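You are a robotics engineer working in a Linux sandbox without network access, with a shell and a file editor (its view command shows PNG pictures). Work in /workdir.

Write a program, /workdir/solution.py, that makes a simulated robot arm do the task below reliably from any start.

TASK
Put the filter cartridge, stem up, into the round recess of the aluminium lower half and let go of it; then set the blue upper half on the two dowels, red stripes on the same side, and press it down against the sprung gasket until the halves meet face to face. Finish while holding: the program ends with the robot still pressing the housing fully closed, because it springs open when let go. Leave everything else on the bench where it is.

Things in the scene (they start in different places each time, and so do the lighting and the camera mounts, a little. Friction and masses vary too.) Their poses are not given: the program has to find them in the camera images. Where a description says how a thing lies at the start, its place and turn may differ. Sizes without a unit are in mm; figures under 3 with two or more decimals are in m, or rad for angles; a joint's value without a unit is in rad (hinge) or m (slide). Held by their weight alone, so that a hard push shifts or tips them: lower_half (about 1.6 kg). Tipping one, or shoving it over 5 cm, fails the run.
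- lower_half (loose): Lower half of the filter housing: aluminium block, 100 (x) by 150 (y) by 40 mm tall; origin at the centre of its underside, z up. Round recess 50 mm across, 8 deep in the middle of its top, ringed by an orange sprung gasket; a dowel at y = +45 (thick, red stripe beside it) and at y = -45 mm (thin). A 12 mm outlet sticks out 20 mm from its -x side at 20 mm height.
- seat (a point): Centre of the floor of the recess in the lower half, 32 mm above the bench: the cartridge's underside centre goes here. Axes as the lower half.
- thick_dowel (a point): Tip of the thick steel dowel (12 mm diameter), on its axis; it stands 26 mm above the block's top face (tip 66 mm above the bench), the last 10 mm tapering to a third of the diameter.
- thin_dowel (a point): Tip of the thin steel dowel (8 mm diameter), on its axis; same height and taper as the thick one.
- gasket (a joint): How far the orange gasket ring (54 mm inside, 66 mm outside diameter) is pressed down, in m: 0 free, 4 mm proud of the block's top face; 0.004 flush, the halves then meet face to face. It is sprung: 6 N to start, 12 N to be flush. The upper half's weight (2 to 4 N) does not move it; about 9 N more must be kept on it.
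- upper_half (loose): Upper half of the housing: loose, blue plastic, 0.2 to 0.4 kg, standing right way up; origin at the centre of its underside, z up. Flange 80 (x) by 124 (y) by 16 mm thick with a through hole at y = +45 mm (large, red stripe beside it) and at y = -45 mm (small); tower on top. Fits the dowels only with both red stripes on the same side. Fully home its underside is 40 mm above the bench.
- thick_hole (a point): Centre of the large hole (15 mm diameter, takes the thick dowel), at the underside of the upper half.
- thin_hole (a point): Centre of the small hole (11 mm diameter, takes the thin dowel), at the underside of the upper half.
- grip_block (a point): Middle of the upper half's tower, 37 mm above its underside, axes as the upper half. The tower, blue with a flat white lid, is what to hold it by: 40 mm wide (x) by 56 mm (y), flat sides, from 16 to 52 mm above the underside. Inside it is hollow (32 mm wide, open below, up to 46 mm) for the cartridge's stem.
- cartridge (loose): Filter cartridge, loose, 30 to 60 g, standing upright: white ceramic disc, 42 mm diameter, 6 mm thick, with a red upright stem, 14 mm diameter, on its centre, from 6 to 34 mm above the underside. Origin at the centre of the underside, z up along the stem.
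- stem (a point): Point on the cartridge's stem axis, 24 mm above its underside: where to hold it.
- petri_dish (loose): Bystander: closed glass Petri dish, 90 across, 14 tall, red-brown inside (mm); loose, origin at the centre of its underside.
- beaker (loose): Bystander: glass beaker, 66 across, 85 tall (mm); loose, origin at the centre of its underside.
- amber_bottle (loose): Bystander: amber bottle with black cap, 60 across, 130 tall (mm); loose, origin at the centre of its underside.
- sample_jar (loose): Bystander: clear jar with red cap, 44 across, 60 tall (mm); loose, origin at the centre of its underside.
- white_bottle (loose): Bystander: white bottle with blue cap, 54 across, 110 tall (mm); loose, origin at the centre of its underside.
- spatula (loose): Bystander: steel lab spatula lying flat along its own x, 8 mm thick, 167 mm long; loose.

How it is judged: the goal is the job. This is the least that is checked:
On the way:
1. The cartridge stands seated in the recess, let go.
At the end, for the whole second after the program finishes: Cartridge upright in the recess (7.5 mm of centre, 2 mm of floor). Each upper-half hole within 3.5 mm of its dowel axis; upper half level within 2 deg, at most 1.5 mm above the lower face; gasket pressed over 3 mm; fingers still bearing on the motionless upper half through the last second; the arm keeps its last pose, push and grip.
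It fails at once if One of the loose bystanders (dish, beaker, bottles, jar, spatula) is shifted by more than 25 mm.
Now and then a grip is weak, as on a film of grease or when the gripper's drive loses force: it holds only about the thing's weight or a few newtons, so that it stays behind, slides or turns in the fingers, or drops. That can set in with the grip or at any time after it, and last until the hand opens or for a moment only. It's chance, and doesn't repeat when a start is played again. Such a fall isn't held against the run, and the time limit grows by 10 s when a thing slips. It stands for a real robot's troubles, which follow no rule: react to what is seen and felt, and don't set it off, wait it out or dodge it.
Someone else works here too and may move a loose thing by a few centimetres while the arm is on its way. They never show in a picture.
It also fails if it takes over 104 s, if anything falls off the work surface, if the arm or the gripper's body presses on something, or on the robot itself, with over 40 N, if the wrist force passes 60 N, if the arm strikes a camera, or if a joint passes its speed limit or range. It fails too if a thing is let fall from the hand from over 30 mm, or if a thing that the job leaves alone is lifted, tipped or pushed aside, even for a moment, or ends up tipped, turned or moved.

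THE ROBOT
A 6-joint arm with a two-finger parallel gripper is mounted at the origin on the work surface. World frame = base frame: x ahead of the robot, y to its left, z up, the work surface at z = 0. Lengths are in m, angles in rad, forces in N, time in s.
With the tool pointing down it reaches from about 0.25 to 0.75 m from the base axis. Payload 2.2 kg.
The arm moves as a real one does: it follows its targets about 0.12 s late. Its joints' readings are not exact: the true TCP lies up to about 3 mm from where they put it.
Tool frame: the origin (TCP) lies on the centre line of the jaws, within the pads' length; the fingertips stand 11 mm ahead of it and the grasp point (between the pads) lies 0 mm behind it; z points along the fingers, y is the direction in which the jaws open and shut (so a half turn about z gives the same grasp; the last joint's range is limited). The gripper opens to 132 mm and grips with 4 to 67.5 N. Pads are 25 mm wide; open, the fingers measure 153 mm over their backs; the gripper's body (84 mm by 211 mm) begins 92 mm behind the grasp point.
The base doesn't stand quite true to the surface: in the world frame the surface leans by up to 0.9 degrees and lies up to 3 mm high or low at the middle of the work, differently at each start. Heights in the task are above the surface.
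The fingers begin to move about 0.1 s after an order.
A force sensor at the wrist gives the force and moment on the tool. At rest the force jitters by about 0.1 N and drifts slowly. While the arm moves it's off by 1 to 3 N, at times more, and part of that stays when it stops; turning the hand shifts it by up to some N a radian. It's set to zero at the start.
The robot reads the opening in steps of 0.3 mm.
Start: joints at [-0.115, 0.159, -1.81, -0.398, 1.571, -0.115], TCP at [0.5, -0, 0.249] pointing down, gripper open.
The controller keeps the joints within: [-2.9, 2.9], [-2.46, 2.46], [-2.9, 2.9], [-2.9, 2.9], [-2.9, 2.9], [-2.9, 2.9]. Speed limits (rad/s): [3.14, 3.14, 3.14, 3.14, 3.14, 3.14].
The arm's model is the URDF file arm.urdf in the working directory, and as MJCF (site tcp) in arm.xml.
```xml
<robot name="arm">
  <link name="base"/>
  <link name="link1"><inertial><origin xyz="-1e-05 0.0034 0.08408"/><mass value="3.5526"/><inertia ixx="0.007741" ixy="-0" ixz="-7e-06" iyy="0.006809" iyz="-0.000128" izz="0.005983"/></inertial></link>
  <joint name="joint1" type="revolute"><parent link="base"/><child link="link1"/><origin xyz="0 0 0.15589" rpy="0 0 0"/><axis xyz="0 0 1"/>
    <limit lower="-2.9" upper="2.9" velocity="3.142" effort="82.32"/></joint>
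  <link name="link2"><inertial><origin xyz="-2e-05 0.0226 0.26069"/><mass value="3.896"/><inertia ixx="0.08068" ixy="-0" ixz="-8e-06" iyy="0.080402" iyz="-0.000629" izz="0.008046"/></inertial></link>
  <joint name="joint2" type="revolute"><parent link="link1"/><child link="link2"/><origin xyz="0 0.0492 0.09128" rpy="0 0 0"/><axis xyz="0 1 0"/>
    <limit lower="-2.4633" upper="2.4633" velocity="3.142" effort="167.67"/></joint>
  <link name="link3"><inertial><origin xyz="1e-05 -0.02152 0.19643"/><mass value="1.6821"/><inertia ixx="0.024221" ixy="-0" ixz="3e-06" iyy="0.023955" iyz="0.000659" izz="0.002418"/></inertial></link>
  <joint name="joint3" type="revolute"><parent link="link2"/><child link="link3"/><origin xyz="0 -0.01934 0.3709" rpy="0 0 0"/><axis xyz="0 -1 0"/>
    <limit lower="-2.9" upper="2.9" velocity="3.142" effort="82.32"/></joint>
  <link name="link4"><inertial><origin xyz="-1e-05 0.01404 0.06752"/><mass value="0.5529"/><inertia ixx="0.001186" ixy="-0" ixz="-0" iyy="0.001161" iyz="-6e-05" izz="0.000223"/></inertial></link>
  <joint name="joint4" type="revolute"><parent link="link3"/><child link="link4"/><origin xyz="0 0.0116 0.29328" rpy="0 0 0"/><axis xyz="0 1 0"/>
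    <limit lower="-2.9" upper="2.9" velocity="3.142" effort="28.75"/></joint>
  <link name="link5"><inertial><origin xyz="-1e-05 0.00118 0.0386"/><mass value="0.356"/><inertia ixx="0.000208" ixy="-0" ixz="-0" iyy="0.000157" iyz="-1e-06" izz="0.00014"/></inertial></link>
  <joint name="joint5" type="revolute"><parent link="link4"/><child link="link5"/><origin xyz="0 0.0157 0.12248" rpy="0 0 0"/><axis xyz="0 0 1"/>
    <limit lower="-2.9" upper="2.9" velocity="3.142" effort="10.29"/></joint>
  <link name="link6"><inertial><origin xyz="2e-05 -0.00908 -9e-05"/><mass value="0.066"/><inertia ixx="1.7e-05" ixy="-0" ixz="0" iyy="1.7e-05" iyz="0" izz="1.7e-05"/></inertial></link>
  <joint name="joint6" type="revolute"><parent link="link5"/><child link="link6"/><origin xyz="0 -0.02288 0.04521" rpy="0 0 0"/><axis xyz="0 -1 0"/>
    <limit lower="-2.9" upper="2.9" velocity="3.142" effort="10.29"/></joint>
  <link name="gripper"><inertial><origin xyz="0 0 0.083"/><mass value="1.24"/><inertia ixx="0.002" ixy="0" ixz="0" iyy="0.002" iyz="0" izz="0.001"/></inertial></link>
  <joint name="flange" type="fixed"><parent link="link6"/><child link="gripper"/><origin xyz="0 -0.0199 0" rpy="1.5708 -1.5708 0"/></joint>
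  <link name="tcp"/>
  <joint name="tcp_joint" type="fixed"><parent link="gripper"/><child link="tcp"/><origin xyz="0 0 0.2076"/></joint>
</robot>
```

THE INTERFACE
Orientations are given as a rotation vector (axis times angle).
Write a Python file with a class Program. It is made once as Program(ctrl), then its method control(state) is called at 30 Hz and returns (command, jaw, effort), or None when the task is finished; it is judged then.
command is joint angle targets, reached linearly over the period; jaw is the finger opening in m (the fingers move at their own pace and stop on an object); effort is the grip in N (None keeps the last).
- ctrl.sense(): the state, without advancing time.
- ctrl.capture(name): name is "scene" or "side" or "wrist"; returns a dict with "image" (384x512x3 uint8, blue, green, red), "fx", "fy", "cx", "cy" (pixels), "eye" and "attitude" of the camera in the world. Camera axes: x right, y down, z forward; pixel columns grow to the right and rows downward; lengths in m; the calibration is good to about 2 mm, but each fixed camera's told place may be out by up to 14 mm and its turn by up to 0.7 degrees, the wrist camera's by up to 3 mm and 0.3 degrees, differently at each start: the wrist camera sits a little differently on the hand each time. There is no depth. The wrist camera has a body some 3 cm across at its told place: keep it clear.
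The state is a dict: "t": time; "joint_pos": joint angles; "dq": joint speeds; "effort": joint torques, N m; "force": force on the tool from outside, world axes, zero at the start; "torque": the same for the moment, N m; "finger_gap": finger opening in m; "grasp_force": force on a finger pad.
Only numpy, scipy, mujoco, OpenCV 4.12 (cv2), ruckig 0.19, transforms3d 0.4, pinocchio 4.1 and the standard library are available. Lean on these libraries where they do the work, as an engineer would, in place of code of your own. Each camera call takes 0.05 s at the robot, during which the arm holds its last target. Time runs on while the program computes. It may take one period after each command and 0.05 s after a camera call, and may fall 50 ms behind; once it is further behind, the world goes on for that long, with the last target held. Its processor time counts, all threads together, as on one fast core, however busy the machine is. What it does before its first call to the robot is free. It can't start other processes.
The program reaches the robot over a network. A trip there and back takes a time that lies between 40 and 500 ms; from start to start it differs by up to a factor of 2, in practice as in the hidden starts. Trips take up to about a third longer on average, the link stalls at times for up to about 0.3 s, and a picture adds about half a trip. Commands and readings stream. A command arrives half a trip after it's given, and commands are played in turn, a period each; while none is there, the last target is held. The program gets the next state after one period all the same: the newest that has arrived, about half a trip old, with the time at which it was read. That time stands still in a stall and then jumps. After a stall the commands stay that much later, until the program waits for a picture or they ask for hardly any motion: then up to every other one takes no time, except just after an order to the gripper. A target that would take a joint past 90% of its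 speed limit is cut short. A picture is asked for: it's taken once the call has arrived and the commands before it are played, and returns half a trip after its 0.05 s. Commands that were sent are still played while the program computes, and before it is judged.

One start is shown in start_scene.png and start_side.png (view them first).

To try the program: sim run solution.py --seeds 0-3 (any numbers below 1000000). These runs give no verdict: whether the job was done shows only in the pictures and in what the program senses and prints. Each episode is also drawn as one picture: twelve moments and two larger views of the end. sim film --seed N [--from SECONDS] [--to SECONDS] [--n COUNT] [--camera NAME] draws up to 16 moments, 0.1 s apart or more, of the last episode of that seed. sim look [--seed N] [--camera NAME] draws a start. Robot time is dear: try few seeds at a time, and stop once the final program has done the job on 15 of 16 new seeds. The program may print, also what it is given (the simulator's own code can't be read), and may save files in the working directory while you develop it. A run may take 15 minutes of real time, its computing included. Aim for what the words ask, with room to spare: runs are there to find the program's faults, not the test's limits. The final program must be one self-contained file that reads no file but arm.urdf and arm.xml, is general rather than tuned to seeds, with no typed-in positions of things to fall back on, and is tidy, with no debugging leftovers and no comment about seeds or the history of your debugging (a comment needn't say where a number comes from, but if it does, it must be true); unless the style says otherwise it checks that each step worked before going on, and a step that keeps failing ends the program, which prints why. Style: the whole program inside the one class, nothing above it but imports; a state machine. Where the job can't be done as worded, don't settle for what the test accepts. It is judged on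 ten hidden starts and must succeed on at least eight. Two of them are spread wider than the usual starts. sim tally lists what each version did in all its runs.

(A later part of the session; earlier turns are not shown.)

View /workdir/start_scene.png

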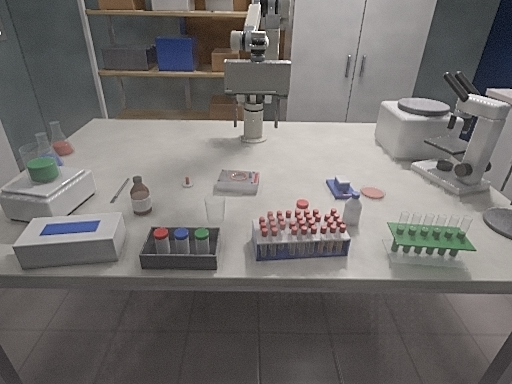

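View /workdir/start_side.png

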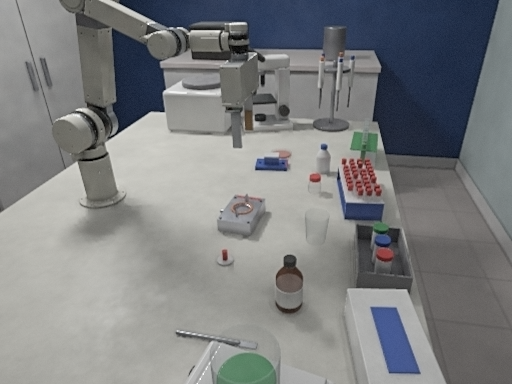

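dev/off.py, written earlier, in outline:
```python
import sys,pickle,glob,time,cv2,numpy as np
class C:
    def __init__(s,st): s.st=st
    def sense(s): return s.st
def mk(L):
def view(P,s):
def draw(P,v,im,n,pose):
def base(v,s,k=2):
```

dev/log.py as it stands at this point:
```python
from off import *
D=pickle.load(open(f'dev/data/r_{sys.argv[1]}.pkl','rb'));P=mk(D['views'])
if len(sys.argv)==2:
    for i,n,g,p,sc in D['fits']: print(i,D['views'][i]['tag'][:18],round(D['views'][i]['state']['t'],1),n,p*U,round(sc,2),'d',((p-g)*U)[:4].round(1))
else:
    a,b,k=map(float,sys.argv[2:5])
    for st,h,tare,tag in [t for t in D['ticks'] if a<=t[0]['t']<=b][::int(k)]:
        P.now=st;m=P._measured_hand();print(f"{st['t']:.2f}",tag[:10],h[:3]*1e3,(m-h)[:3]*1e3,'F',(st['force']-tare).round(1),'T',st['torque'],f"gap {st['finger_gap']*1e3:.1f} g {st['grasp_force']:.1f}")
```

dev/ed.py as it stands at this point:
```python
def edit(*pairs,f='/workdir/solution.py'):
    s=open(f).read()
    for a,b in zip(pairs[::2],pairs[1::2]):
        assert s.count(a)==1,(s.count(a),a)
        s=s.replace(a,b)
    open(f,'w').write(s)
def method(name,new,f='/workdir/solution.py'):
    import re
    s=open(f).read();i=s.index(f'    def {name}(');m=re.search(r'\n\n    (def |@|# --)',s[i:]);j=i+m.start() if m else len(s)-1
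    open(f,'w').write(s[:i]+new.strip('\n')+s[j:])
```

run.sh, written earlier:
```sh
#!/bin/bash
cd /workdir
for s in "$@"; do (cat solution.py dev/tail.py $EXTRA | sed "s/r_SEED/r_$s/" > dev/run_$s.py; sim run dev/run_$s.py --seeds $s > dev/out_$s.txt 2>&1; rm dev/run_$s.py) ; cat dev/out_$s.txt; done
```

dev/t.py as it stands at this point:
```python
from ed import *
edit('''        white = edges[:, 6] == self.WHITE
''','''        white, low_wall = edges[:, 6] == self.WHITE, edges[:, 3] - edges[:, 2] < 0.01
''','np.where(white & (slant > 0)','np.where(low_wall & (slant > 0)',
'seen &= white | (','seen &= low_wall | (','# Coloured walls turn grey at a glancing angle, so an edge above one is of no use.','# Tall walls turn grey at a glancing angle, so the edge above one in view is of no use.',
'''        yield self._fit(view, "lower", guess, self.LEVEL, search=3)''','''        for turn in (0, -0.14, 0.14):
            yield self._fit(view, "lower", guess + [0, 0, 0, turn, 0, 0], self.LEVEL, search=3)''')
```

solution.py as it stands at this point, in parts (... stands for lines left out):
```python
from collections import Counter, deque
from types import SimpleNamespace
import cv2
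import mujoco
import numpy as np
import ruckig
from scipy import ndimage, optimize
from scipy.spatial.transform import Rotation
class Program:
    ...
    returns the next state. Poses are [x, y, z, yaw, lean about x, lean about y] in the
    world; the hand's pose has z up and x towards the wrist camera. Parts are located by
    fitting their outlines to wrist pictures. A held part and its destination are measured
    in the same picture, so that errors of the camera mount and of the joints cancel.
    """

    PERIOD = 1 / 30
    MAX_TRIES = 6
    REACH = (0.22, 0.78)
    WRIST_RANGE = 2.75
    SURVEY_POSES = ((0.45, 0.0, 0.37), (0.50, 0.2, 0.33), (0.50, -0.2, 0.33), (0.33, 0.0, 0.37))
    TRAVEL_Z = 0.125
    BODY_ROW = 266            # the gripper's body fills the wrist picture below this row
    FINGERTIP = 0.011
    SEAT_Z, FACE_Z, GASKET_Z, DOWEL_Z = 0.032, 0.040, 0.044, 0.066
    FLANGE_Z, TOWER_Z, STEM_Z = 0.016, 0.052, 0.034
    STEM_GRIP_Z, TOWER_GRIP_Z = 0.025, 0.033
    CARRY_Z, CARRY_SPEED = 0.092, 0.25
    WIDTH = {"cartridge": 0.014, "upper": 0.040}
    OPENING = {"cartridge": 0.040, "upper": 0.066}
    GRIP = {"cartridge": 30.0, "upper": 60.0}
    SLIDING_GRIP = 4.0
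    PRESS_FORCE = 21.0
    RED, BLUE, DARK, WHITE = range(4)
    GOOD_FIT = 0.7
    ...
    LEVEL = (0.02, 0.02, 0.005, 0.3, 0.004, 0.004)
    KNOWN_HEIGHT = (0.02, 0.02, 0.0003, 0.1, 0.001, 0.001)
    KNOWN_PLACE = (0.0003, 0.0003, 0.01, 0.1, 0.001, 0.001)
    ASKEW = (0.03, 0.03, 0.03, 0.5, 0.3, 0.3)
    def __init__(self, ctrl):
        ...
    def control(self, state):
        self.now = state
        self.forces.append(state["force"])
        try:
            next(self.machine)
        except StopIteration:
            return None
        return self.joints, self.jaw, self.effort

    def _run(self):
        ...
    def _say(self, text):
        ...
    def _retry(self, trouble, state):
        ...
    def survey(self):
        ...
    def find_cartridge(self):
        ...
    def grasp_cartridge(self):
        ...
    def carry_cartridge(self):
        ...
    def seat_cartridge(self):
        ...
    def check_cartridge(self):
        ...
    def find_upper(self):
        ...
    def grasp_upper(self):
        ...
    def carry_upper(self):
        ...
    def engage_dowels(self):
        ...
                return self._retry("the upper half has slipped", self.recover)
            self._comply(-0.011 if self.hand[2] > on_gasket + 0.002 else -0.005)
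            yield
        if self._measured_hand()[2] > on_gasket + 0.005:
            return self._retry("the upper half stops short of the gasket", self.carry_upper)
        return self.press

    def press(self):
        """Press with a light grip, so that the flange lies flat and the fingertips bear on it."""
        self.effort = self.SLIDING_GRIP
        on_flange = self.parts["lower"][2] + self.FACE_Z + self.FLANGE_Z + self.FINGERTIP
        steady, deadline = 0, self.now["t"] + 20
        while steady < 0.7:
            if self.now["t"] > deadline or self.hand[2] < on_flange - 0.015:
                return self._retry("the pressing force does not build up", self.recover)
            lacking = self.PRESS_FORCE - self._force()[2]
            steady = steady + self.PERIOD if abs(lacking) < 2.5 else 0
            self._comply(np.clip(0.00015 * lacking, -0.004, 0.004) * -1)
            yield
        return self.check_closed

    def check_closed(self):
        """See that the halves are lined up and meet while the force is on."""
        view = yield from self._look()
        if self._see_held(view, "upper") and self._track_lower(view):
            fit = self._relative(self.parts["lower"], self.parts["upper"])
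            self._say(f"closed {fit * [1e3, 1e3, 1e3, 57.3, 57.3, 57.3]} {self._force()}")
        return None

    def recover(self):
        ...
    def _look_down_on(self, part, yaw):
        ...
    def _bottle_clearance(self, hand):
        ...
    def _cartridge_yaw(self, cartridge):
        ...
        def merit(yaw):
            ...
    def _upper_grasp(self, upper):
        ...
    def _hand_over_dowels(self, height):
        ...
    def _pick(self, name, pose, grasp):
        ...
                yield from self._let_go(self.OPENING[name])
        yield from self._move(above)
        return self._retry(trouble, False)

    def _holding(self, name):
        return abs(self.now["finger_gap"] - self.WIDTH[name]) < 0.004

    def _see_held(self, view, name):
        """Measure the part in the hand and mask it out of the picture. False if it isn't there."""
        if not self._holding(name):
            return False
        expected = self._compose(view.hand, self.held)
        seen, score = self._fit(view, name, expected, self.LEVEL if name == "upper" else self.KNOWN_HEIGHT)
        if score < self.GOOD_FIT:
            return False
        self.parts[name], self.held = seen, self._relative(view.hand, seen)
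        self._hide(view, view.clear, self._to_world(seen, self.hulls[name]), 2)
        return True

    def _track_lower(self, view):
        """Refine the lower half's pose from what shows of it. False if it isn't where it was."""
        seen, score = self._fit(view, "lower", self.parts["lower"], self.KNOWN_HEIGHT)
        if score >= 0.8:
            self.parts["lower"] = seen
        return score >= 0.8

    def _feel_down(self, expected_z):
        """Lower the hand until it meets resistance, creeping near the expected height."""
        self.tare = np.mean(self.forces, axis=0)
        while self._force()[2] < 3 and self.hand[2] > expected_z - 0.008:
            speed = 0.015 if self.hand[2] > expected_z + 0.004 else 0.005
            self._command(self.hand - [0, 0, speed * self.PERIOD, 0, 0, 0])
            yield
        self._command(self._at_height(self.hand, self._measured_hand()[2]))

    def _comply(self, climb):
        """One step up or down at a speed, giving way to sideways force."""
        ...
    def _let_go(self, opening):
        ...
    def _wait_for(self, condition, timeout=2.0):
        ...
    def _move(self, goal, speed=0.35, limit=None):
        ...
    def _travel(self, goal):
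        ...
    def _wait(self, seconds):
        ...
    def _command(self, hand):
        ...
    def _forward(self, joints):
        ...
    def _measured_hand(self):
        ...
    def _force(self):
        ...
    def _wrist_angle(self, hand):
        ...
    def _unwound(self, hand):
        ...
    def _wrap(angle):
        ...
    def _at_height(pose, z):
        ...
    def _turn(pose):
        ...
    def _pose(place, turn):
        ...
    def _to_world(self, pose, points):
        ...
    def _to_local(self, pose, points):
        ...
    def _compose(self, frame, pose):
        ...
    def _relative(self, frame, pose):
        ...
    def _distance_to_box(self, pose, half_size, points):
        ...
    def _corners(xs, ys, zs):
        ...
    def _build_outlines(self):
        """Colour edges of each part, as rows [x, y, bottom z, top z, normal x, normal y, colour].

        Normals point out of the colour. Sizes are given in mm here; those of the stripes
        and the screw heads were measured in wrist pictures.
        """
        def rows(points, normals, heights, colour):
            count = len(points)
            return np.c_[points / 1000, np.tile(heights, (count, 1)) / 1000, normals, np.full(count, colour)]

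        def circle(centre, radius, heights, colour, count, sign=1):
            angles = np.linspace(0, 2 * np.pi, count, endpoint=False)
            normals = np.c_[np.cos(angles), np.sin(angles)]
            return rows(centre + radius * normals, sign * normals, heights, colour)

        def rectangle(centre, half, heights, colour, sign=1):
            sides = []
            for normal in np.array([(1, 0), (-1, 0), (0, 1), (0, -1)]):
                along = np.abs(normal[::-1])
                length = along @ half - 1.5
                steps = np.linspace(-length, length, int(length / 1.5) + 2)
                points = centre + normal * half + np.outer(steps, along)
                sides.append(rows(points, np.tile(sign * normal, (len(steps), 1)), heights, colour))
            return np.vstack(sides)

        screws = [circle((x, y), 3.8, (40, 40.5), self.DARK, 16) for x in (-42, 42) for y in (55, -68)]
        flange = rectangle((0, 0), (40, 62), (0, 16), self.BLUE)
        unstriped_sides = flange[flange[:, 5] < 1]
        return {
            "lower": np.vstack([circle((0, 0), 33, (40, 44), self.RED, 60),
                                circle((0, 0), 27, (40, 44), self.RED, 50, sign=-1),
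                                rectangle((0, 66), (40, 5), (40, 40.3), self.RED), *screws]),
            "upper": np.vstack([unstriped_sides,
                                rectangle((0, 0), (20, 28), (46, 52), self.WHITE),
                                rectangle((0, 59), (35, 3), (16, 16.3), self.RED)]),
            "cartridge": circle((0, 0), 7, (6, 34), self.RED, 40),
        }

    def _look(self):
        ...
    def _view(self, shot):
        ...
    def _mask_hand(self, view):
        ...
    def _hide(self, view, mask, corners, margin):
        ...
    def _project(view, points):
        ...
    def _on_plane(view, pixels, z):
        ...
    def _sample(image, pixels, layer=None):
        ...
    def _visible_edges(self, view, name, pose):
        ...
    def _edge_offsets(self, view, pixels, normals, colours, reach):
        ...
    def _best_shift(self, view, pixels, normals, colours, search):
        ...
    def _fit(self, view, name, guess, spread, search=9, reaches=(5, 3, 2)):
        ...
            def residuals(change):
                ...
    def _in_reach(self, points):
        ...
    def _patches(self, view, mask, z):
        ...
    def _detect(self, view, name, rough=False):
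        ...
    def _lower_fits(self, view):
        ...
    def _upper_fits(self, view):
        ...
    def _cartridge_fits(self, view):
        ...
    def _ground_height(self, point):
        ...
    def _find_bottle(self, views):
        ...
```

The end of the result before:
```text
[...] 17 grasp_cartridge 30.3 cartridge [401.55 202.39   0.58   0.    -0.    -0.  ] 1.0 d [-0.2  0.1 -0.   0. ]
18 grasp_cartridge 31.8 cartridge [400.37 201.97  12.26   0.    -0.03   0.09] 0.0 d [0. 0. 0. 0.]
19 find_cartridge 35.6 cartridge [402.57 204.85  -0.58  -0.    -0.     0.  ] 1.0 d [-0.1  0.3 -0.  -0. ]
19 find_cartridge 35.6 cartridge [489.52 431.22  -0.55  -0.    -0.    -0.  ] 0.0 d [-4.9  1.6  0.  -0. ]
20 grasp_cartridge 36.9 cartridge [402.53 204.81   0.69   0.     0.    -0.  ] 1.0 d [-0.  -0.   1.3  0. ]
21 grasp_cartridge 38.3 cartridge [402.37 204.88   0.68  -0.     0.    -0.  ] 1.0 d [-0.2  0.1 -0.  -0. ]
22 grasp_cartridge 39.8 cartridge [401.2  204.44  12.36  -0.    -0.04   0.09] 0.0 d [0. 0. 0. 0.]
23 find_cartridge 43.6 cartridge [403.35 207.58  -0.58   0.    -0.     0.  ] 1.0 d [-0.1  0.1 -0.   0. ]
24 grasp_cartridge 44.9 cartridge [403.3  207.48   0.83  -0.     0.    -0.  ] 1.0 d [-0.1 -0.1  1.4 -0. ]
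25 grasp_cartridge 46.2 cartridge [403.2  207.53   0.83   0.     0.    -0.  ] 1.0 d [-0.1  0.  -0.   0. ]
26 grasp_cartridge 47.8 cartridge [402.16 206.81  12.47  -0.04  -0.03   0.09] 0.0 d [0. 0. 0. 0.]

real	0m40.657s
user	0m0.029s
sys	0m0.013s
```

```bash
cd /workdir; cat > dev/ov.py <<'E'
from off import *
ims=[]
for a in sys.argv[1:]:
    sd,i=a.split(':');i=int(i);D=pickle.load(open(f'dev/data/r_{sd}.pkl','rb'));P=mk(D['views']);s=D['views'][i];v=view(P,s)
    im=s['image'].copy();im[v.clear==0]=im[v.clear==0]*.75;im=cv2.resize(im,None,fx=3,fy=3,interpolation=cv2.INTER_CUBIC)
    for n in ('upper','cartridge','lower'):
        F=[f for f in D['fits'] if f[0]==i and f[1]==n]
        if F: draw(P,v,im,n,max(F,key=lambda f:f[4])[3])
    ims.append(cv2.putText(im[240:860,420:1060].copy(),a+' '+s['tag'],(5,15),0,.6,(0,255,255),1))
mont(ims,3)
E
python dev/ov.py 10:4 10:5 10:6; python dev/log.py 10 6.4 9.8 3; python dev/log.py 10 16 17.5 2
```

View /workdir/dev/z.png

```text
6.56 grasp_cart [396.93 193.96  25.89] [ 0.09  0.07 -0.17] F [0.3 0.1 0.4] T [-0.    0.01 -0.01] gap 40.0 g 0.0
6.66 grasp_cart [396.93 193.96  25.89] [ 0.09  0.07 -0.17] F [0.3 0.1 0.2] T [-0.02  0.   -0.01] gap 40.0 g 0.0
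6.76 grasp_cart [396.93 193.96  25.89] [ 0.09  0.07 -0.17] F [0.4 0.  0.4] T [-0.01  0.   -0.02] gap 40.0 g 0.0
6.86 grasp_cart [396.93 193.96  25.89] [ 0.09  0.07 -0.17] F [0.3 0.1 0.3] T [-0.    0.   -0.01] gap 26.6 g 0.0
6.96 grasp_cart [396.93 193.96  25.89] [-0.    0.04 -0.18] F [0.6 0.1 2.1] T [ 0.02 -0.06 -0.01] gap 13.2 g 30.0
7.06 grasp_cart [396.93 193.96  25.93] [-0.02  0.03 -0.22] F [0.7 0.1 2.2] T [ 0.04 -0.07 -0.01] gap 13.2 g 30.0
7.16 grasp_cart [396.93 193.96  28.12] [-0.02  0.04 -2.4 ] F [0.7 0.1 2.1] T [ 0.04 -0.09 -0.  ] gap 13.2 g 30.0
7.26 grasp_cart [396.93 193.96  33.  ] [-0.02  0.04 -7.28] F [0.7 0.1 2.1] T [ 0.05 -0.08 -0.01] gap 13.2 g 30.0
7.36 grasp_cart [396.93 193.96  37.18] [ -0.02   0.03 -11.47] F [0.6 0.1 2.1] T [ 0.04 -0.07 -0.01] gap 13.2 g 30.0
7.46 grasp_cart [396.93 193.96  37.89] [ -0.71  -0.2  -11.46] F [ 0.4  0.5 -1. ] T [-0.01  0.01 -0.  ] gap 13.2 g 30.0
7.56 grasp_cart [396.93 193.96  37.89] [-1.86 -0.59 -7.47] F [-0.1 -0.5 -0.1] T [ 0.01 -0.01 -0.  ] gap 13.2 g 30.0
7.66 grasp_cart [396.93 193.96  37.89] [-2.18 -0.69 -2.86] F [ 0.7 -0.5  0.2] T [ 0.   -0.01 -0.01] gap 13.2 g 30.0
7.76 grasp_cart [396.93 193.96  37.86] [-2.24 -0.71 -1.13] F [ 0.4 -0.4 -0. ] T [0.01 0.02 0.01] gap 13.2 g 30.0
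8.14 grasp_cart [396.93 193.96  36.38] [-0.36 -0.08  1.3 ] F [ 0.3  0.1 -0.2] T [-0.   -0.01 -0.01] gap 13.2 g 30.0
8.24 grasp_cart [396.93 193.96  34.38] [-0.23 -0.04  3.36] F [0.3 0.  0. ] T [-0.   -0.01 -0.  ] gap 13.2 g 30.0
8.34 grasp_cart [396.93 193.96  32.38] [-0.19 -0.02  5.39] F [ 0.4 -0.  -0.1] T [-0. -0. -0.] gap 13.2 g 30.0
8.44 grasp_cart [396.93 193.96  30.38] [-0.08  0.02  7.42] F [ 0.  -0.2  0.2] T [-0.02  0.05  0.  ] gap 13.2 g 30.0
8.54 grasp_cart [396.93 193.96  28.38] [1.07 0.4  8.51] F [ 0.2 -0.2 -0.2] T [-0.   -0.01 -0.  ] gap 13.2 g 30.0
8.64 grasp_cart [396.93 193.96  26.42] [1.38 0.51 7.89] F [-0.3 -0.   0.7] T [-0.01  0.01 -0.01] gap 13.2 g 30.0
8.74 grasp_cart [396.93 193.96  25.89] [1.63 0.59 5.99] F [ 0.1 -0.1 -0.4] T [-0.    0.01 -0.  ] gap 13.2 g 30.0
8.84 grasp_cart [396.93 193.96  25.89] [1.99 0.71 3.86] F [-0.2 -0.1 -0.5] T [ 0.01 -0.   -0.01] gap 13.2 g 30.0
8.94 grasp_cart [396.93 193.96  25.89] [1.83 0.48 1.72] F [-0.1 -0.2 -0.3] T [ 0.01  0.01 -0.  ] gap 13.2 g 30.0
9.04 grasp_cart [396.93 193.96  25.89] [ 0.87 -0.07  0.32] F [ 0.6 -0.2 -0.4] T [-0.01  0.02  0.01] gap 13.7 g 3.4
9.14 grasp_cart [396.93 193.96  25.89] [ 0.71 -0.13  0.24] F [ 0.8 -0.3  0.5] T [0.   0.   0.01] gap 32.0 g 0.0
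9.24 grasp_cart [396.93 193.96  26.89] [ 0.53 -0.19 -0.84] F [ 0.6 -0.5  0.3] T [-0.    0.    0.01] gap 39.0 g 0.0
9.34 grasp_cart [396.94 193.97  33.6 ] [ 0.36 -0.26 -7.63] F [ 0.7 -0.5 -0.1] T [ 0.01 -0.01  0.01] gap 40.0 g 0.0
9.44 grasp_cart [396.95 193.99  45.8 ] [  0.26  -0.3  -19.87] F [ 0.7 -0.5  0. ] T [0.01 0.01 0.01] gap 40.0 g 0.0
9.54 grasp_cart [396.97 194.01  57.71] [  0.12  -0.37 -31.72] F [ 0.8 -0.1 -0.4] T [ 0.02 -0.06  0.01] gap 40.0 g 0.0
9.64 grasp_cart [396.97 194.01  63.69] [ -2.53  -1.26 -33.92] F [ 0.4  0.6 -0.9] T [ 0.01 -0.03 -0.01] gap 40.0 g 0.0
9.74 grasp_cart [396.97 194.01  64.42] [ -4.45  -1.9  -24.37] F [ 0.4 -0.6  0.2] T [0.   0.01 0.  ] gap 40.0 g 0.0
16.01 grasp_cart [397.6  196.13  37.44] [-0.46 -0.14  0.06] F [ 0.1 -0.4 -0.4] T [ 0.01 -0.   -0.  ] gap 13.7 g 5.3
16.07 grasp_cart [397.6  196.13  36.22] [-0.34 -0.1   1.34] F [-0.  -0.4 -0.6] T [ 0.01 -0.01 -0.  ] gap 13.2 g 30.1
16.14 grasp_cart [397.6  196.13  34.89] [-0.22 -0.06  2.73] F [ 0.1 -0.3 -0.5] T [ 0.01 -0.01 -0.  ] gap 13.2 g 30.0
16.21 grasp_cart [397.6  196.13  33.55] [-0.15 -0.04  4.1 ] F [ 0.1 -0.3 -0.6] T [ 0. -0.  0.] gap 13.2 g 30.0
16.27 grasp_cart [397.6  196.13  32.22] [-0.14 -0.03  5.44] F [-0.1 -0.3 -0.7] T [ 0.01 -0.01  0.  ] gap 13.2 g 30.0
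16.34 grasp_cart [397.6  196.13  30.89] [-0.14 -0.03  6.77] F [ 0.1 -0.2 -0.8] T [ 0.01 -0.02 -0.  ] gap 13.2 g 30.0
16.41 grasp_cart [397.6  196.13  29.55] [0.34 0.13 8.07] F [-0.2 -0.1 -0.3] T [0.   0.01 0.01] gap 13.2 g 30.0
16.48 grasp_cart [397.6  196.13  28.22] [1.01 0.36 8.51] F [ 0.3  0.4 -0.2] T [ 0.01 -0.01 -0.01] gap 13.2 g 30.0
16.54 grasp_cart [397.6  196.13  26.89] [1.25 0.44 8.24] F [-0.1  0.1 -0. ] T [ 0. -0. -0.] gap 13.2 g 30.0
16.61 grasp_cart [397.6  196.13  25.85] [1.42 0.5  7.55] F [-0.1  0.2 -0. ] T [ 0.    0.01 -0.  ] gap 13.2 g 30.0
16.68 grasp_cart [397.6  196.13  25.73] [1.61 0.57 6.04] F [-0.1  0.1  0.3] T [-0. -0. -0.] gap 13.2 g 30.0
16.74 grasp_cart [397.6  196.13  25.73] [1.84 0.64 4.54] F [0.1 0.2 0.1] T [-0.01 -0.   -0.01] gap 13.2 g 30.0
16.81 grasp_cart [397.6  196.13  25.73] [2.09 0.73 3.16] F [0.3 0.4 0. ] T [-0.    0.01 -0.  ] gap 13.2 g 30.0
16.88 grasp_cart [397.6  196.13  25.73] [2.91 1.01 2.67] F [-1.6 -0.5 10.9] T [-0.14  0.42 -0.01] gap 13.2 g 30.0
16.94 grasp_cart [397.6  196.13  25.73] [3.47 1.2  2.65] F [-1.8 -0.8 12.6] T [-0.2   0.47  0.  ] gap 13.2 g 30.0
17.01 grasp_cart [397.6  196.13  25.73] [3.08 1.06 2.13] F [-0.2 -0.2 -0.6] T [-0.02  0.04  0.  ] gap 17.8 g 0.0
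17.07 grasp_cart [397.6  196.13  25.73] [2.21 0.77 1.34] F [0.2 0.6 0.3] T [ 0.   -0.02 -0.01] gap 32.0 g 0.0
17.14 grasp_cart [397.6  196.13  26.03] [1.59 0.56 0.58] F [-0.3 -0.2 -0. ] T [0.   0.01 0.  ] gap 37.9 g 0.0
17.21 grasp_cart [397.6  196.13  28.1 ] [ 1.31  0.46 -1.65] F [-0.1  0.2 -0. ] T [ 0.01 -0.01 -0.  ] gap 39.5 g 0.0
17.27 grasp_cart [397.61 196.13  33.45] [ 1.13  0.4  -7.08] F [-0.2 -0.1  0.1] T [-0.   -0.   -0.01] gap 40.0 g 0.0
17.34 grasp_cart [397.62 196.14  41.33] [  1.     0.35 -15.03] F [-0.1 -0.3 -0.2] T [ 0. -0.  0.] gap 40.0 g 0.0
17.41 grasp_cart [397.62 196.14  49.98] [  0.63   0.22 -23.92] F [ 0.4 -0.2  0.7] T [ 0.01 -0.02 -0.  ] gap 40.0 g 0.0
17.48 grasp_cart [397.63 196.15  57.62] [ -0.85  -0.3  -32.46] F [ 0.6 -0.5 -1. ] T [-0.   -0.02  0.  ] gap 40.0 g 0.0
```

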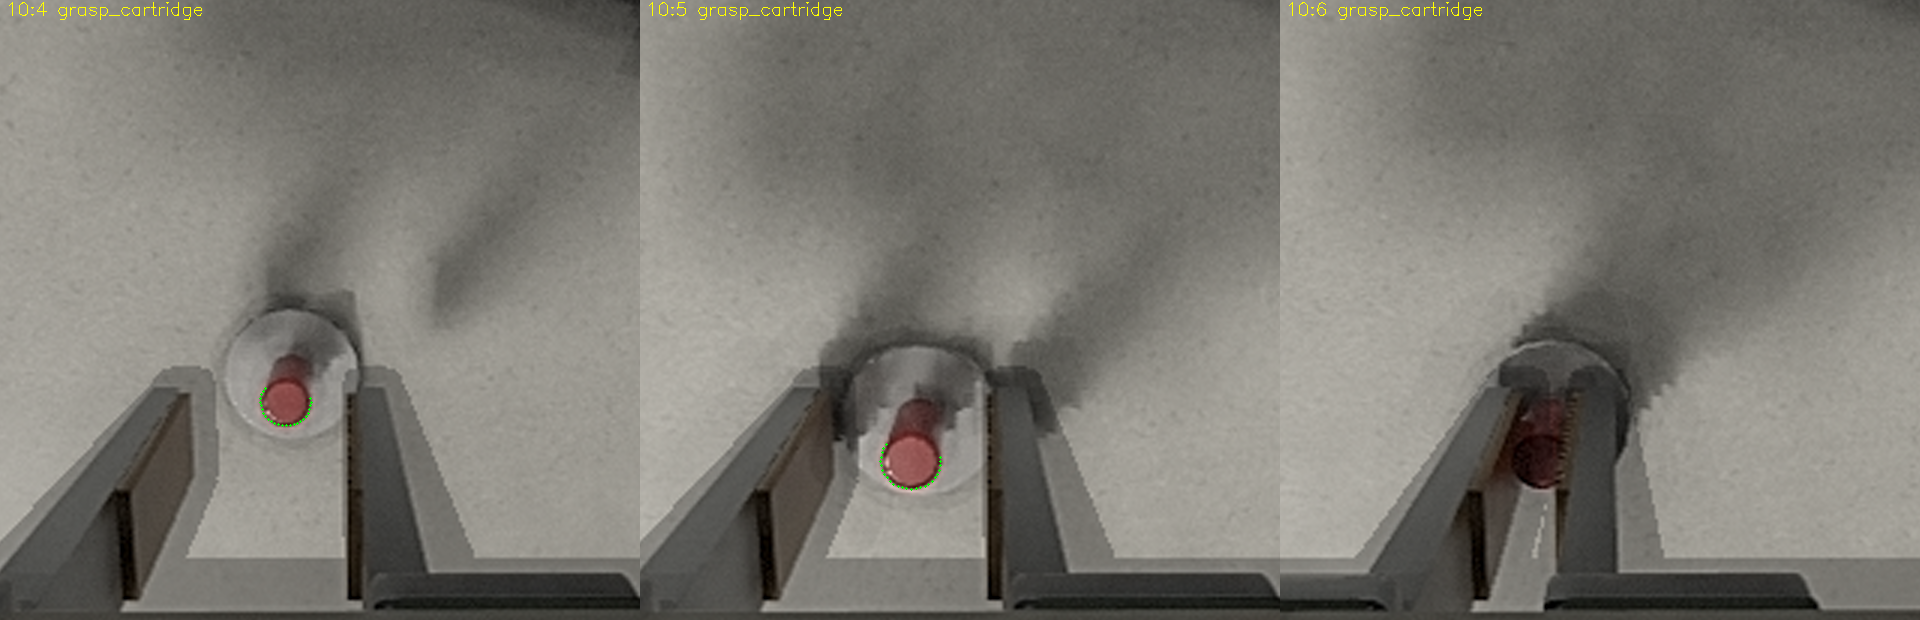

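```bash
cd /workdir; python -c "import matplotlib" ; cat > dev/j.py <<'E'
from off import *
D=pickle.load(open(f'dev/data/r_{sys.argv[1]}.pkl','rb'));P=mk(D['views']);a,b=map(float,sys.argv[2:4])
T=[];Q=[];M=[];E=[]
P.joints=np.array(D['ticks'][0][0]['joint_pos'])
for st,h,*_ in D['ticks']:
    P._command(h)
    if a<st['t']<b: T.append(st['t']);Q.append(P.joints);M.append(st['joint_pos']);E.append(st['effort'])
T,Q,M,E=map(np.array,(T,Q,M,E))
for i in range(0,len(T),2): print(f'{T[i]:.2f}',((Q[i]-Q[0])*1e3)[:4].round(1),((M[i]-Q[0])*1e3)[:4].round(1),(E[i]-E[0])[1:4].round(1))
E
python dev/j.py 10 5.2 9.3
```

```text
5.24 [0. 0. 0. 0.] [ 0.9 -1.1 -0.7  1.2] [0. 0. 0.]
5.31 [-0.   6.8 -1.7 -8.5] [ 0.5 -1.1 -0.4  1.2] [-0.1  0.  -0. ]
5.38 [ -0.   20.7  -4.9 -25.6] [ 0.2 -1.1 -0.2  1.2] [-0.1  0.  -0.1]
5.44 [ -0.   36.6  -8.4 -45. ] [ 0.1 -1.1 -0.1  1.2] [ 0.8 -0.  -0.1]
5.51 [ -0.   52.6 -11.6 -64.2] [ 0.  -1.  -0.1  0. ] [ 7.6 -0.8 -0.4]
5.58 [ -0.   68.9 -14.5 -83.4] [ 0.   2.9 -0.1 -6.9] [11.5 -3.6 -0.3]
5.64 [  -0.1   85.2  -17.2 -102.4] [  0.   13.2  -0.1 -20.2] [10.5 -8.2 -0.3]
5.71 [  -0.1  101.8  -19.6 -121.3] [ -0.   28.1  -0.5 -37.5] [  7.8 -11.8  -0.2]
5.78 [  -0.1  118.   -21.6 -139.6] [  0.   44.7  -4.1 -56.1] [  6.2 -11.   -0.2]
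5.84 [  -0.1  129.5  -22.9 -152.4] [  0.   61.6  -9.1 -74.7] [  5.5 -10.1  -0.4]
5.91 [  -0.1  132.9  -23.3 -156.2] [  0.   78.3 -13.3 -93.7] [  5.3 -10.3  -0.3]
5.97 [  -0.1  133.1  -23.3 -156.4] [   0.    94.9  -16.7 -112.8] [  5.2 -10.5  -0.4]
6.04 [  -0.1  133.1  -23.3 -156.4] [  -0.   111.   -19.3 -131. ] [  2.6 -10.7  -0.2]
6.11 [  -0.1  133.1  -23.3 -156.4] [  -0.   124.2  -21.4 -144.8] [ -2.  -10.6   0. ]
6.17 [  -0.1  133.1  -23.3 -156.4] [   0.   131.5  -22.5 -152.1] [ -2.5 -10.5  -0.1]
6.24 [  -0.1  133.1  -23.3 -156.4] [  -0.   133.7  -22.9 -155.2] [ -0.1 -10.8  -0.1]
6.59 [  -0.1  133.1  -23.3 -156.4] [   0.   133.8  -22.9 -156.6] [ -2.5 -11.5  -0. ]
6.66 [  -0.1  133.1  -23.3 -156.4] [   0.   133.8  -22.9 -156.6] [ -2.9 -11.6   0. ]
6.72 [  -0.1  133.1  -23.3 -156.4] [   0.   133.8  -22.9 -156.6] [ -3.4 -11.9   0. ]
6.79 [  -0.1  133.1  -23.3 -156.4] [   0.   133.8  -22.9 -156.6] [ -3.9 -11.9   0.1]
6.86 [  -0.1  133.1  -23.3 -156.4] [   0.   133.8  -22.9 -156.6] [ -4.2 -12.   -0. ]
6.92 [  -0.1  133.1  -23.3 -156.4] [   0.   133.7  -23.1 -156.7] [ -4.7 -11.5   0.1]
6.99 [  -0.1  133.1  -23.3 -156.4] [   0.   133.7  -23.4 -157.1] [ -5.1 -11.4   0.3]
7.06 [  -0.1  132.9  -23.3 -156.2] [   0.   133.7  -23.4 -157.1] [ -5.4 -11.5   0.4]
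7.12 [  -0.1  129.5  -22.9 -152.4] [   0.   133.7  -23.4 -157.1] [ -5.9 -11.6   0.5]
7.19 [  -0.1  119.5  -21.8 -141.4] [   0.   133.7  -23.4 -157.1] [ -6.3 -11.6   0.6]
7.26 [  -0.1  107.6  -20.4 -128. ] [   0.   133.7  -23.4 -157.1] [ -6.7 -11.6   0.7]
7.33 [  -0.1   96.6  -18.9 -115.4] [   0.   133.7  -23.4 -157.1] [-10.  -11.4   1.1]
7.39 [  -0.1   90.9  -18.1 -108.9] [  -0.   133.7  -23.4 -157.1] [-24.  -10.8   3.3]
7.46 [  -0.1   90.3  -18.  -108.2] [  -0.   129.6  -23.5 -150.9] [-27.9  -9.1   3.3]
7.53 [  -0.1   90.3  -18.  -108.2] [   0.   119.4  -23.5 -138.2] [-24.6  -6.8   3.1]
7.59 [  -0.1   90.3  -18.  -108.2] [   0.   106.9  -23.5 -125.5] [-19.4  -4.3   3.1]
7.66 [  -0.1   90.3  -18.  -108.2] [   0.    96.7  -23.5 -116.2] [-15.2  -2.    3. ]
7.72 [  -0.1   90.3  -18.  -108.2] [   0.    91.7  -23.5 -111.7] [-15.9  -0.3   3. ]
8.07 [  -0.1   91.3  -18.1 -109.4] [   0.    90.4  -19.  -108.5] [-18.5  -1.    3. ]
8.14 [  -0.1   95.6  -18.8 -114.4] [   0.    90.4  -18.7 -108.4] [-18.5  -0.9   3. ]
8.21 [  -0.1  100.3  -19.4 -119.7] [   0.    90.4  -18.5 -108.3] [-18.5  -0.9   3. ]
8.28 [  -0.1  105.1  -20.  -125.1] [   0.    90.4  -18.3 -108.3] [-17.6  -1.    2.9]
8.34 [  -0.1  109.8  -20.7 -130.5] [   0.    90.4  -18.3 -108.3] [-10.5  -1.3   1.9]
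8.41 [  -0.1  114.6  -21.2 -135.8] [   0.    90.4  -18.3 -108.3] [ 2.1 -1.9 -0. ]
8.47 [  -0.1  119.4  -21.8 -141.2] [   0.    91.6  -18.3 -111.6] [ 6.7 -2.8 -0.3]
8.54 [  -0.1  124.1  -22.4 -146.5] [   0.    96.3  -18.3 -118.6] [ 5.  -4.  -0.1]
8.61 [  -0.1  128.9  -22.9 -151.8] [   0.   102.6  -18.3 -124.9] [ 3.6 -5.3 -0.2]
8.68 [  -0.1  132.7  -23.3 -155.9] [   0.   108.9  -18.3 -130.8] [ 2.7 -6.7 -0.2]
8.74 [  -0.1  133.1  -23.3 -156.4] [   0.   114.6  -18.3 -136.5] [ 2.8 -8.3 -0.2]
8.81 [  -0.1  133.1  -23.3 -156.4] [  -0.   120.   -18.3 -142.2] [  2.9 -10.1  -0.3]
8.88 [  -0.1  133.1  -23.3 -156.4] [   0.   125.3  -18.3 -147.8] [  2.4 -11.9  -0.2]
8.94 [  -0.1  133.1  -23.3 -156.4] [  -0.4  129.9  -19.4 -152.6] [  0.5 -11.   -0.1]
9.01 [  -0.1  133.1  -23.3 -156.4] [  -0.8  132.4  -20.9 -154.7] [  0.3 -10.6  -0.2]
9.07 [  -0.1  133.1  -23.3 -156.4] [  -0.9  133.1  -21.8 -155.7] [  1.3 -10.8  -0.1]
9.14 [  -0.1  133.1  -23.3 -156.4] [  -0.9  133.1  -22.1 -156.3] [  1.4 -11.   -0. ]
9.21 [  -0.1  132.   -23.2 -155.2] [  -0.9  133.1  -22.4 -156.4] [  1.4 -11.   -0.1]
9.28 [  -0.1  124.6  -22.4 -146.9] [  -0.9  133.1  -22.7 -156.4] [  1.2 -11.   -0.1]
Traceback (most recent call last):
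  File "<string>", line 1, in <module>
    import matplotlib
ModuleNotFoundError: No module named 'matplotlib'
```

```bash
cd /workdir; cat > dev/t.py <<'E'
from ed import *
edit('''            "cartridge": circle((0, 0), 7, (6, 34), self.RED, 40),
''','''            "cartridge": circle((0, 0), 7, (6, 34), self.RED, 40),
            "gripped stem": stem_top[stem_top[:, 4] < -0.55],
''','''        unstriped_sides = fl''','''        stem_top = np.vstack([circle((0, 0), 7, (6, 34), colour, 60) for colour in (self.RED, self.DARK)])
        unstriped_sides = fl''',
'''        # Tall walls turn''','''        seen |= name == "gripped stem"
        # Tall walls turn''')
method('_see_held','''
    def _see_held(self, view, name):
        """Measure the part in the hand and mask it out of the picture. False if it isn't there."""
        if not self._holding(name):
            return False
        expected = self._compose(view.hand, self.held)
        if name == "upper":
            seen, score = self._fit(view, name, expected, self.LEVEL)
        else:
            seen, score = self._fit_gripped_stem(view, expected)
        if score < self.GOOD_FIT:
            return False
        self.parts[name], self.held = seen, self._relative(view.hand, seen)
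        self._hide(view, view.clear, self._to_world(seen, self.hulls[name]), 2)
        return True

    def _fit_gripped_stem(self, view, expected):
        """Only the back of the stem's top shows between the pads; a shift along them means it slid down."""
        guess = np.r_[expected[:3], view.hand[3:]]
        seen, score = self._fit(view, "gripped stem", guess, self.KNOWN_HEIGHT, search=6, reaches=(3, 2))
        eye = self.mount[0]
        sight = self._to_local(view.hand, seen[:3]) + [0, 0, self.STEM_Z] - eye
        top = eye + sight * (self.held[0] - eye[0]) / sight[0]
        return np.r_[self._to_world(view.hand, top - [0, 0, self.STEM_Z]), seen[3:]], score
''')
method('press','''
    def press(self):
        """Press with a light grip, so that the flange lies flat and the fingertips bear on it."""
        self.effort = self.SLIDING_GRIP
        on_flange = self.parts["lower"][2] + self.FACE_Z + self.FLANGE_Z + self.FINGERTIP
        steady, deadline = 0, self.now["t"] + 20
        while steady < 3:
            if self.now["t"] > deadline or self.hand[2] < on_flange - 0.015:
                return self._retry("the pressing force does not build up", self.recover)
            lacking = self.PRESS_FORCE - self._force()[2]
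            steady = steady + self.PERIOD if abs(lacking) < 4 else 0
            if lacking > 6:
                self._comply(-0.002)
            else:
                self._comply((self._measured_hand()[2] - 2e-5 * lacking - self.hand[2]) / self.PERIOD)
            yield
        return self.check_closed
''')
edit('''        return None

    def recover''','''        yield from self._wait(1.5)
        return None

    def recover''','MAX_TRIES = 6','MAX_TRIES = 2')
E
python dev/t.py; cat > dev/t.py <<'E'
from off import *
D=pickle.load(open('dev/data/r_10.pkl','rb'));P=mk(D['views'])
for i in range(6,27,4):
    v=view(P,D['views'][i-1]);P.held=P._relative(v.hand,[f for f in D['fits'] if f[0]==i-1][0][3]);h=P.held
    v=view(P,D['views'][i]);print(P._fit_gripped_stem(v,P._compose(v.hand,h))[1],P._see_held(v,'cartridge'),h*U,P.held*U)
E
python dev/t.py
```

```text
0.6578947368421053 False [ -0.42   0.46 -25.52   0.03   0.01   0.07] [ -0.42   0.46 -25.52   0.03   0.01   0.07]
0.6842105263157895 False [ -0.34   0.46 -25.48   0.03   0.01   0.07] [ -0.34   0.46 -25.48   0.03   0.01   0.07]
0.7631578947368421 True [ -0.38   0.41 -25.48   0.03   0.01   0.07] [ -0.38   2.55 -25.77  -0.    -0.     0.  ]
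0.6842105263157895 False [ -0.41   0.5  -25.47   0.04   0.01   0.07] [ -0.41   0.5  -25.47   0.04   0.01   0.07]
0.7105263157894737 True [ -0.37   0.4  -25.48   0.03   0.01   0.07] [ -0.37   2.7  -40.64   0.    -0.     0.  ]
0.7105263157894737 True [ -0.29   0.35 -25.48   0.03   0.02   0.07] [ -0.29   2.6  -25.75  -0.    -0.     0.  ]
```

```bash
cd /workdir; python - <<'E'
import sys;sys.path.insert(0,'dev')
from ed import *
edit('np.vstack([circle((0, 0), 7, (6, 34), colour, 60) for colour in (self.RED, self.DARK)])','circle((0, 0), 7, (6, 34), self.DARK, 90)','stem_top[:, 4] < -0.55','stem_top[:, 4] < -0.65')
E
python dev/t.py && dev/run.sh 10; python dev/log.py 10
```

```text
0.92 True [ -0.42   0.46 -25.52   0.03   0.01   0.07] [ -0.42   2.68 -25.83  -0.    -0.     0.  ]
0.92 True [ -0.34   0.46 -25.48   0.03   0.01   0.07] [ -0.34   2.73 -25.74  -0.    -0.     0.  ]
0.92 True [ -0.38   0.41 -25.48   0.03   0.01   0.07] [ -0.38   2.65 -25.73  -0.    -0.     0.  ]
0.92 True [ -0.41   0.5  -25.47   0.04   0.01   0.07] [ -0.41   2.69 -25.8   -0.    -0.     0.  ]
0.76 True [ -0.37   0.4  -25.48   0.03   0.01   0.07] [ -0.37   2.85 -40.55   0.    -0.     0.  ]
0.92 True [ -0.29   0.35 -25.48   0.03   0.02   0.07] [ -0.29   2.65 -25.6   -0.     0.     0.  ]
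seed 10: ran (18.14 s, 0.23 s of it while the program computed)
  peaks (forces smoothed over 0.04 s; joint_speed as a share of its limit): {'wrist_N': 1.85, 'joint_speed': 0.45}
  printed:
    [  0.0 s] #0 survey
    [  1.4 s] #3 find_cartridge
    [  3.9 s] #4 grasp_cartridge
    [  8.1 s] #7 carry_cartridge
    [ 10.7 s] #8 seat_cartridge
    [ 11.9 s] #9 the cartridge has slipped
    [ 11.9 s] #9 recover
    [ 12.5 s] #9 survey
    [ 14.9 s] #10 find_cartridge
    [ 16.8 s] #11 the cartridge is not where it was
    [ 16.8 s] #11 giving up in survey: too many tries, last trouble: the cartridge is not where it was
seed 10 drawn, picture: /workdir/pics/film_6_10.png
1 run
2 survey 1.9 lower [550.32  62.02  -0.55 -15.95  -0.     0.02] 1.0 d [ 0.3  0.  -0.6 -0.9]
2 survey 1.9 lower [550.3   62.01  -0.31 -15.94  -0.     0.01] 1.0 d [ 0.3  0.  -0.3  7.1]
2 survey 1.9 lower [550.3   61.95  -0.08 -15.96  -0.     0.02] 1.0 d [ 0.3 -0.1 -0.1 -9. ]
2 survey 1.9 upper [ 591.68 -171.21    0.07  154.52    0.05    0.15] 1.0 d [-0.7 -1.7  0.1  0.3]
2 survey 1.9 upper [ 593.81 -165.81    1.55  334.39    0.08    0.13] 0.73 d [1.5 3.7 1.5 0.1]
2 survey 1.9 cartridge [394.82 195.11  -0.55   0.     0.    -0.  ] 1.0 d [-1.2  1.  -0.   0. ]
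3 find_cartridge 3.9 cartridge [396.89 194.02  -0.58  -0.    -0.     0.  ] 1.0 d [-0.3  0.1 -0.  -0. ]
3 find_cartridge 3.9 cartridge [493.29 426.31  -0.55   0.     0.     0.  ] 0.0 d [0. 0. 0. 0.]
4 grasp_cartridge 5.2 cartridge [396.86 194.     0.57  -0.     0.    -0.  ] 1.0 d [-0.  -0.   1.1 -0. ]
5 grasp_cartridge 6.5 cartridge [396.62 194.18   0.56  -0.     0.    -0.  ] 1.0 d [-0.2  0.2 -0.  -0. ]
6 grasp_cartridge 8.1 gripped stem [395.64 195.95  12.26  -0.04  -0.04   0.02] 0.92 d [ 0.2  2.2 -0.  -0. ]
7 carry_cartridge 10.4 gripped stem [550.29  64.03  91.79 -15.98  -0.03  -0.11] 0.76 d [-0.2  0.1 -0.   0. ]
7 carry_cartridge 10.4 lower [552.33  61.46  -0.52 -15.96  -0.     0.02] 1.0 d [ 2.  -0.6  0.  -0. ]
8 seat_cartridge 11.9 gripped stem [552.71  60.92  58.01 -15.99  -0.03  -0.07] 0.4 d [ 0.1 -0.1 -0.  -0. ]
9 survey 14.9 lower [550.36  62.17  -0.89 -15.91  -0.01   0.01] 1.0 d [ 0.4  0.2 -0.4 -0.9]
9 survey 14.9 lower [550.35  62.16  -0.8  -15.89  -0.01   0.01] 1.0 d [ 0.4  0.2 -0.3  7.1]
9 survey 14.9 lower [550.34  62.12  -0.6  -15.92  -0.01   0.01] 1.0 d [ 0.3  0.1 -0.1 -8.9]
9 survey 14.9 upper [ 591.72 -171.22    0.08  154.54    0.05    0.15] 1.0 d [-0.2 -1.3  0.1  0.4]
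9 survey 14.9 upper [ 593.84 -165.69    1.72  334.51    0.08    0.14] 0.73 d [1.9 4.2 1.7 0.4]
9 survey 14.9 cartridge [551.03  63.63  31.11   0.    -0.     0.  ] 1.0 d [-0.4 -0.4 -0.   0. ]
```

```bash
cd /workdir; sed -i "s/('upper','cartridge','lower')/('upper','cartridge','lower','gripped stem')/" dev/ov.py; python dev/ov.py 10:7 10:8 10:10; cat > dev/t.py <<'E'
from off import *
D=pickle.load(open('dev/data/r_10.pkl','rb'));P=mk(D['views'])
for i in (6,7,8): print(D['views'][i]['image'][220:252,226].T)
v=view(P,D['views'][10]);print(list(P._patches(v,v.redness-v.yellowness>.17,.028)))
E
python dev/t.py
```

View /workdir/dev/z.png

```text
[[ 40  43  52  48  34   4  18  27  16  17  20  25  18  29  23  41  26  30  29  32  56  63   4 165 142 146 138 126 139 149 142 142]
 [ 41  45  53  49  35   5  19  28  17  19  21  26  19  30  24  42  27  31  30  34  58  65   6 169 147 152 144 133 147 157 150 149]
 [ 71  77  87  84  70  37  49  56  44  45  47  53  46  57  52  71  56  62  63  68  92  98  34 188 159 158 148 136 150 160 153 152]]
[[ 39  44  45  44  29  19  53  50  45  42  43  44  42  46  57  60  57  60  66  57  58 118  18 155 149 155 153 149 155 155 156 156]
 [ 41  46  46  45  30  20  55  52  46  43  45  46  44  48  59  62  59  62  68  59  60 121  21 159 155 162 160 156 162 163 164 163]
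 [ 62  69  71  74  63  56  92  90  85  82  85  86  85  90 102 105 102 106 111 101 100 157  50 179 166 168 163 159 165 165 166 166]]
[[ 42  45  55  44  27  24  58  49  41  47  45  42  50  50  58  61  63  68  66  64  53 120  19 155 137 100 250 222 244 189 213 252]
 [ 44  47  56  45  28  25  59  50  43  48  46  43  52  51  59  63  65  70  68  66  55 123  23 161 143 106 254 225 245 190 213 252]
 [ 67  72  83  76  62  61  98  89  82  88  86  83  93  93 102 106 108 114 112 109  96 160  55 187 164 123 255 231 247 190 213 252]]
[(array([0.55, 0.06]), 0.06447800445556641, 0.06528266906738281, np.float64(2.6335573914019172)), (array([0.57, 0.13]), 0.011139737129211427, 0.08205725860595703, np.float64(1.2930576535555138)), (array([ 0.56, -0.21]), 0.005045552730560302, 0.03808440399169922, np.float64(1.1688279797640972)), (array([0.7 , 0.14]), 0.002644055128097534, 0.017044628143310547, np.float64(2.876993218220534))]
```

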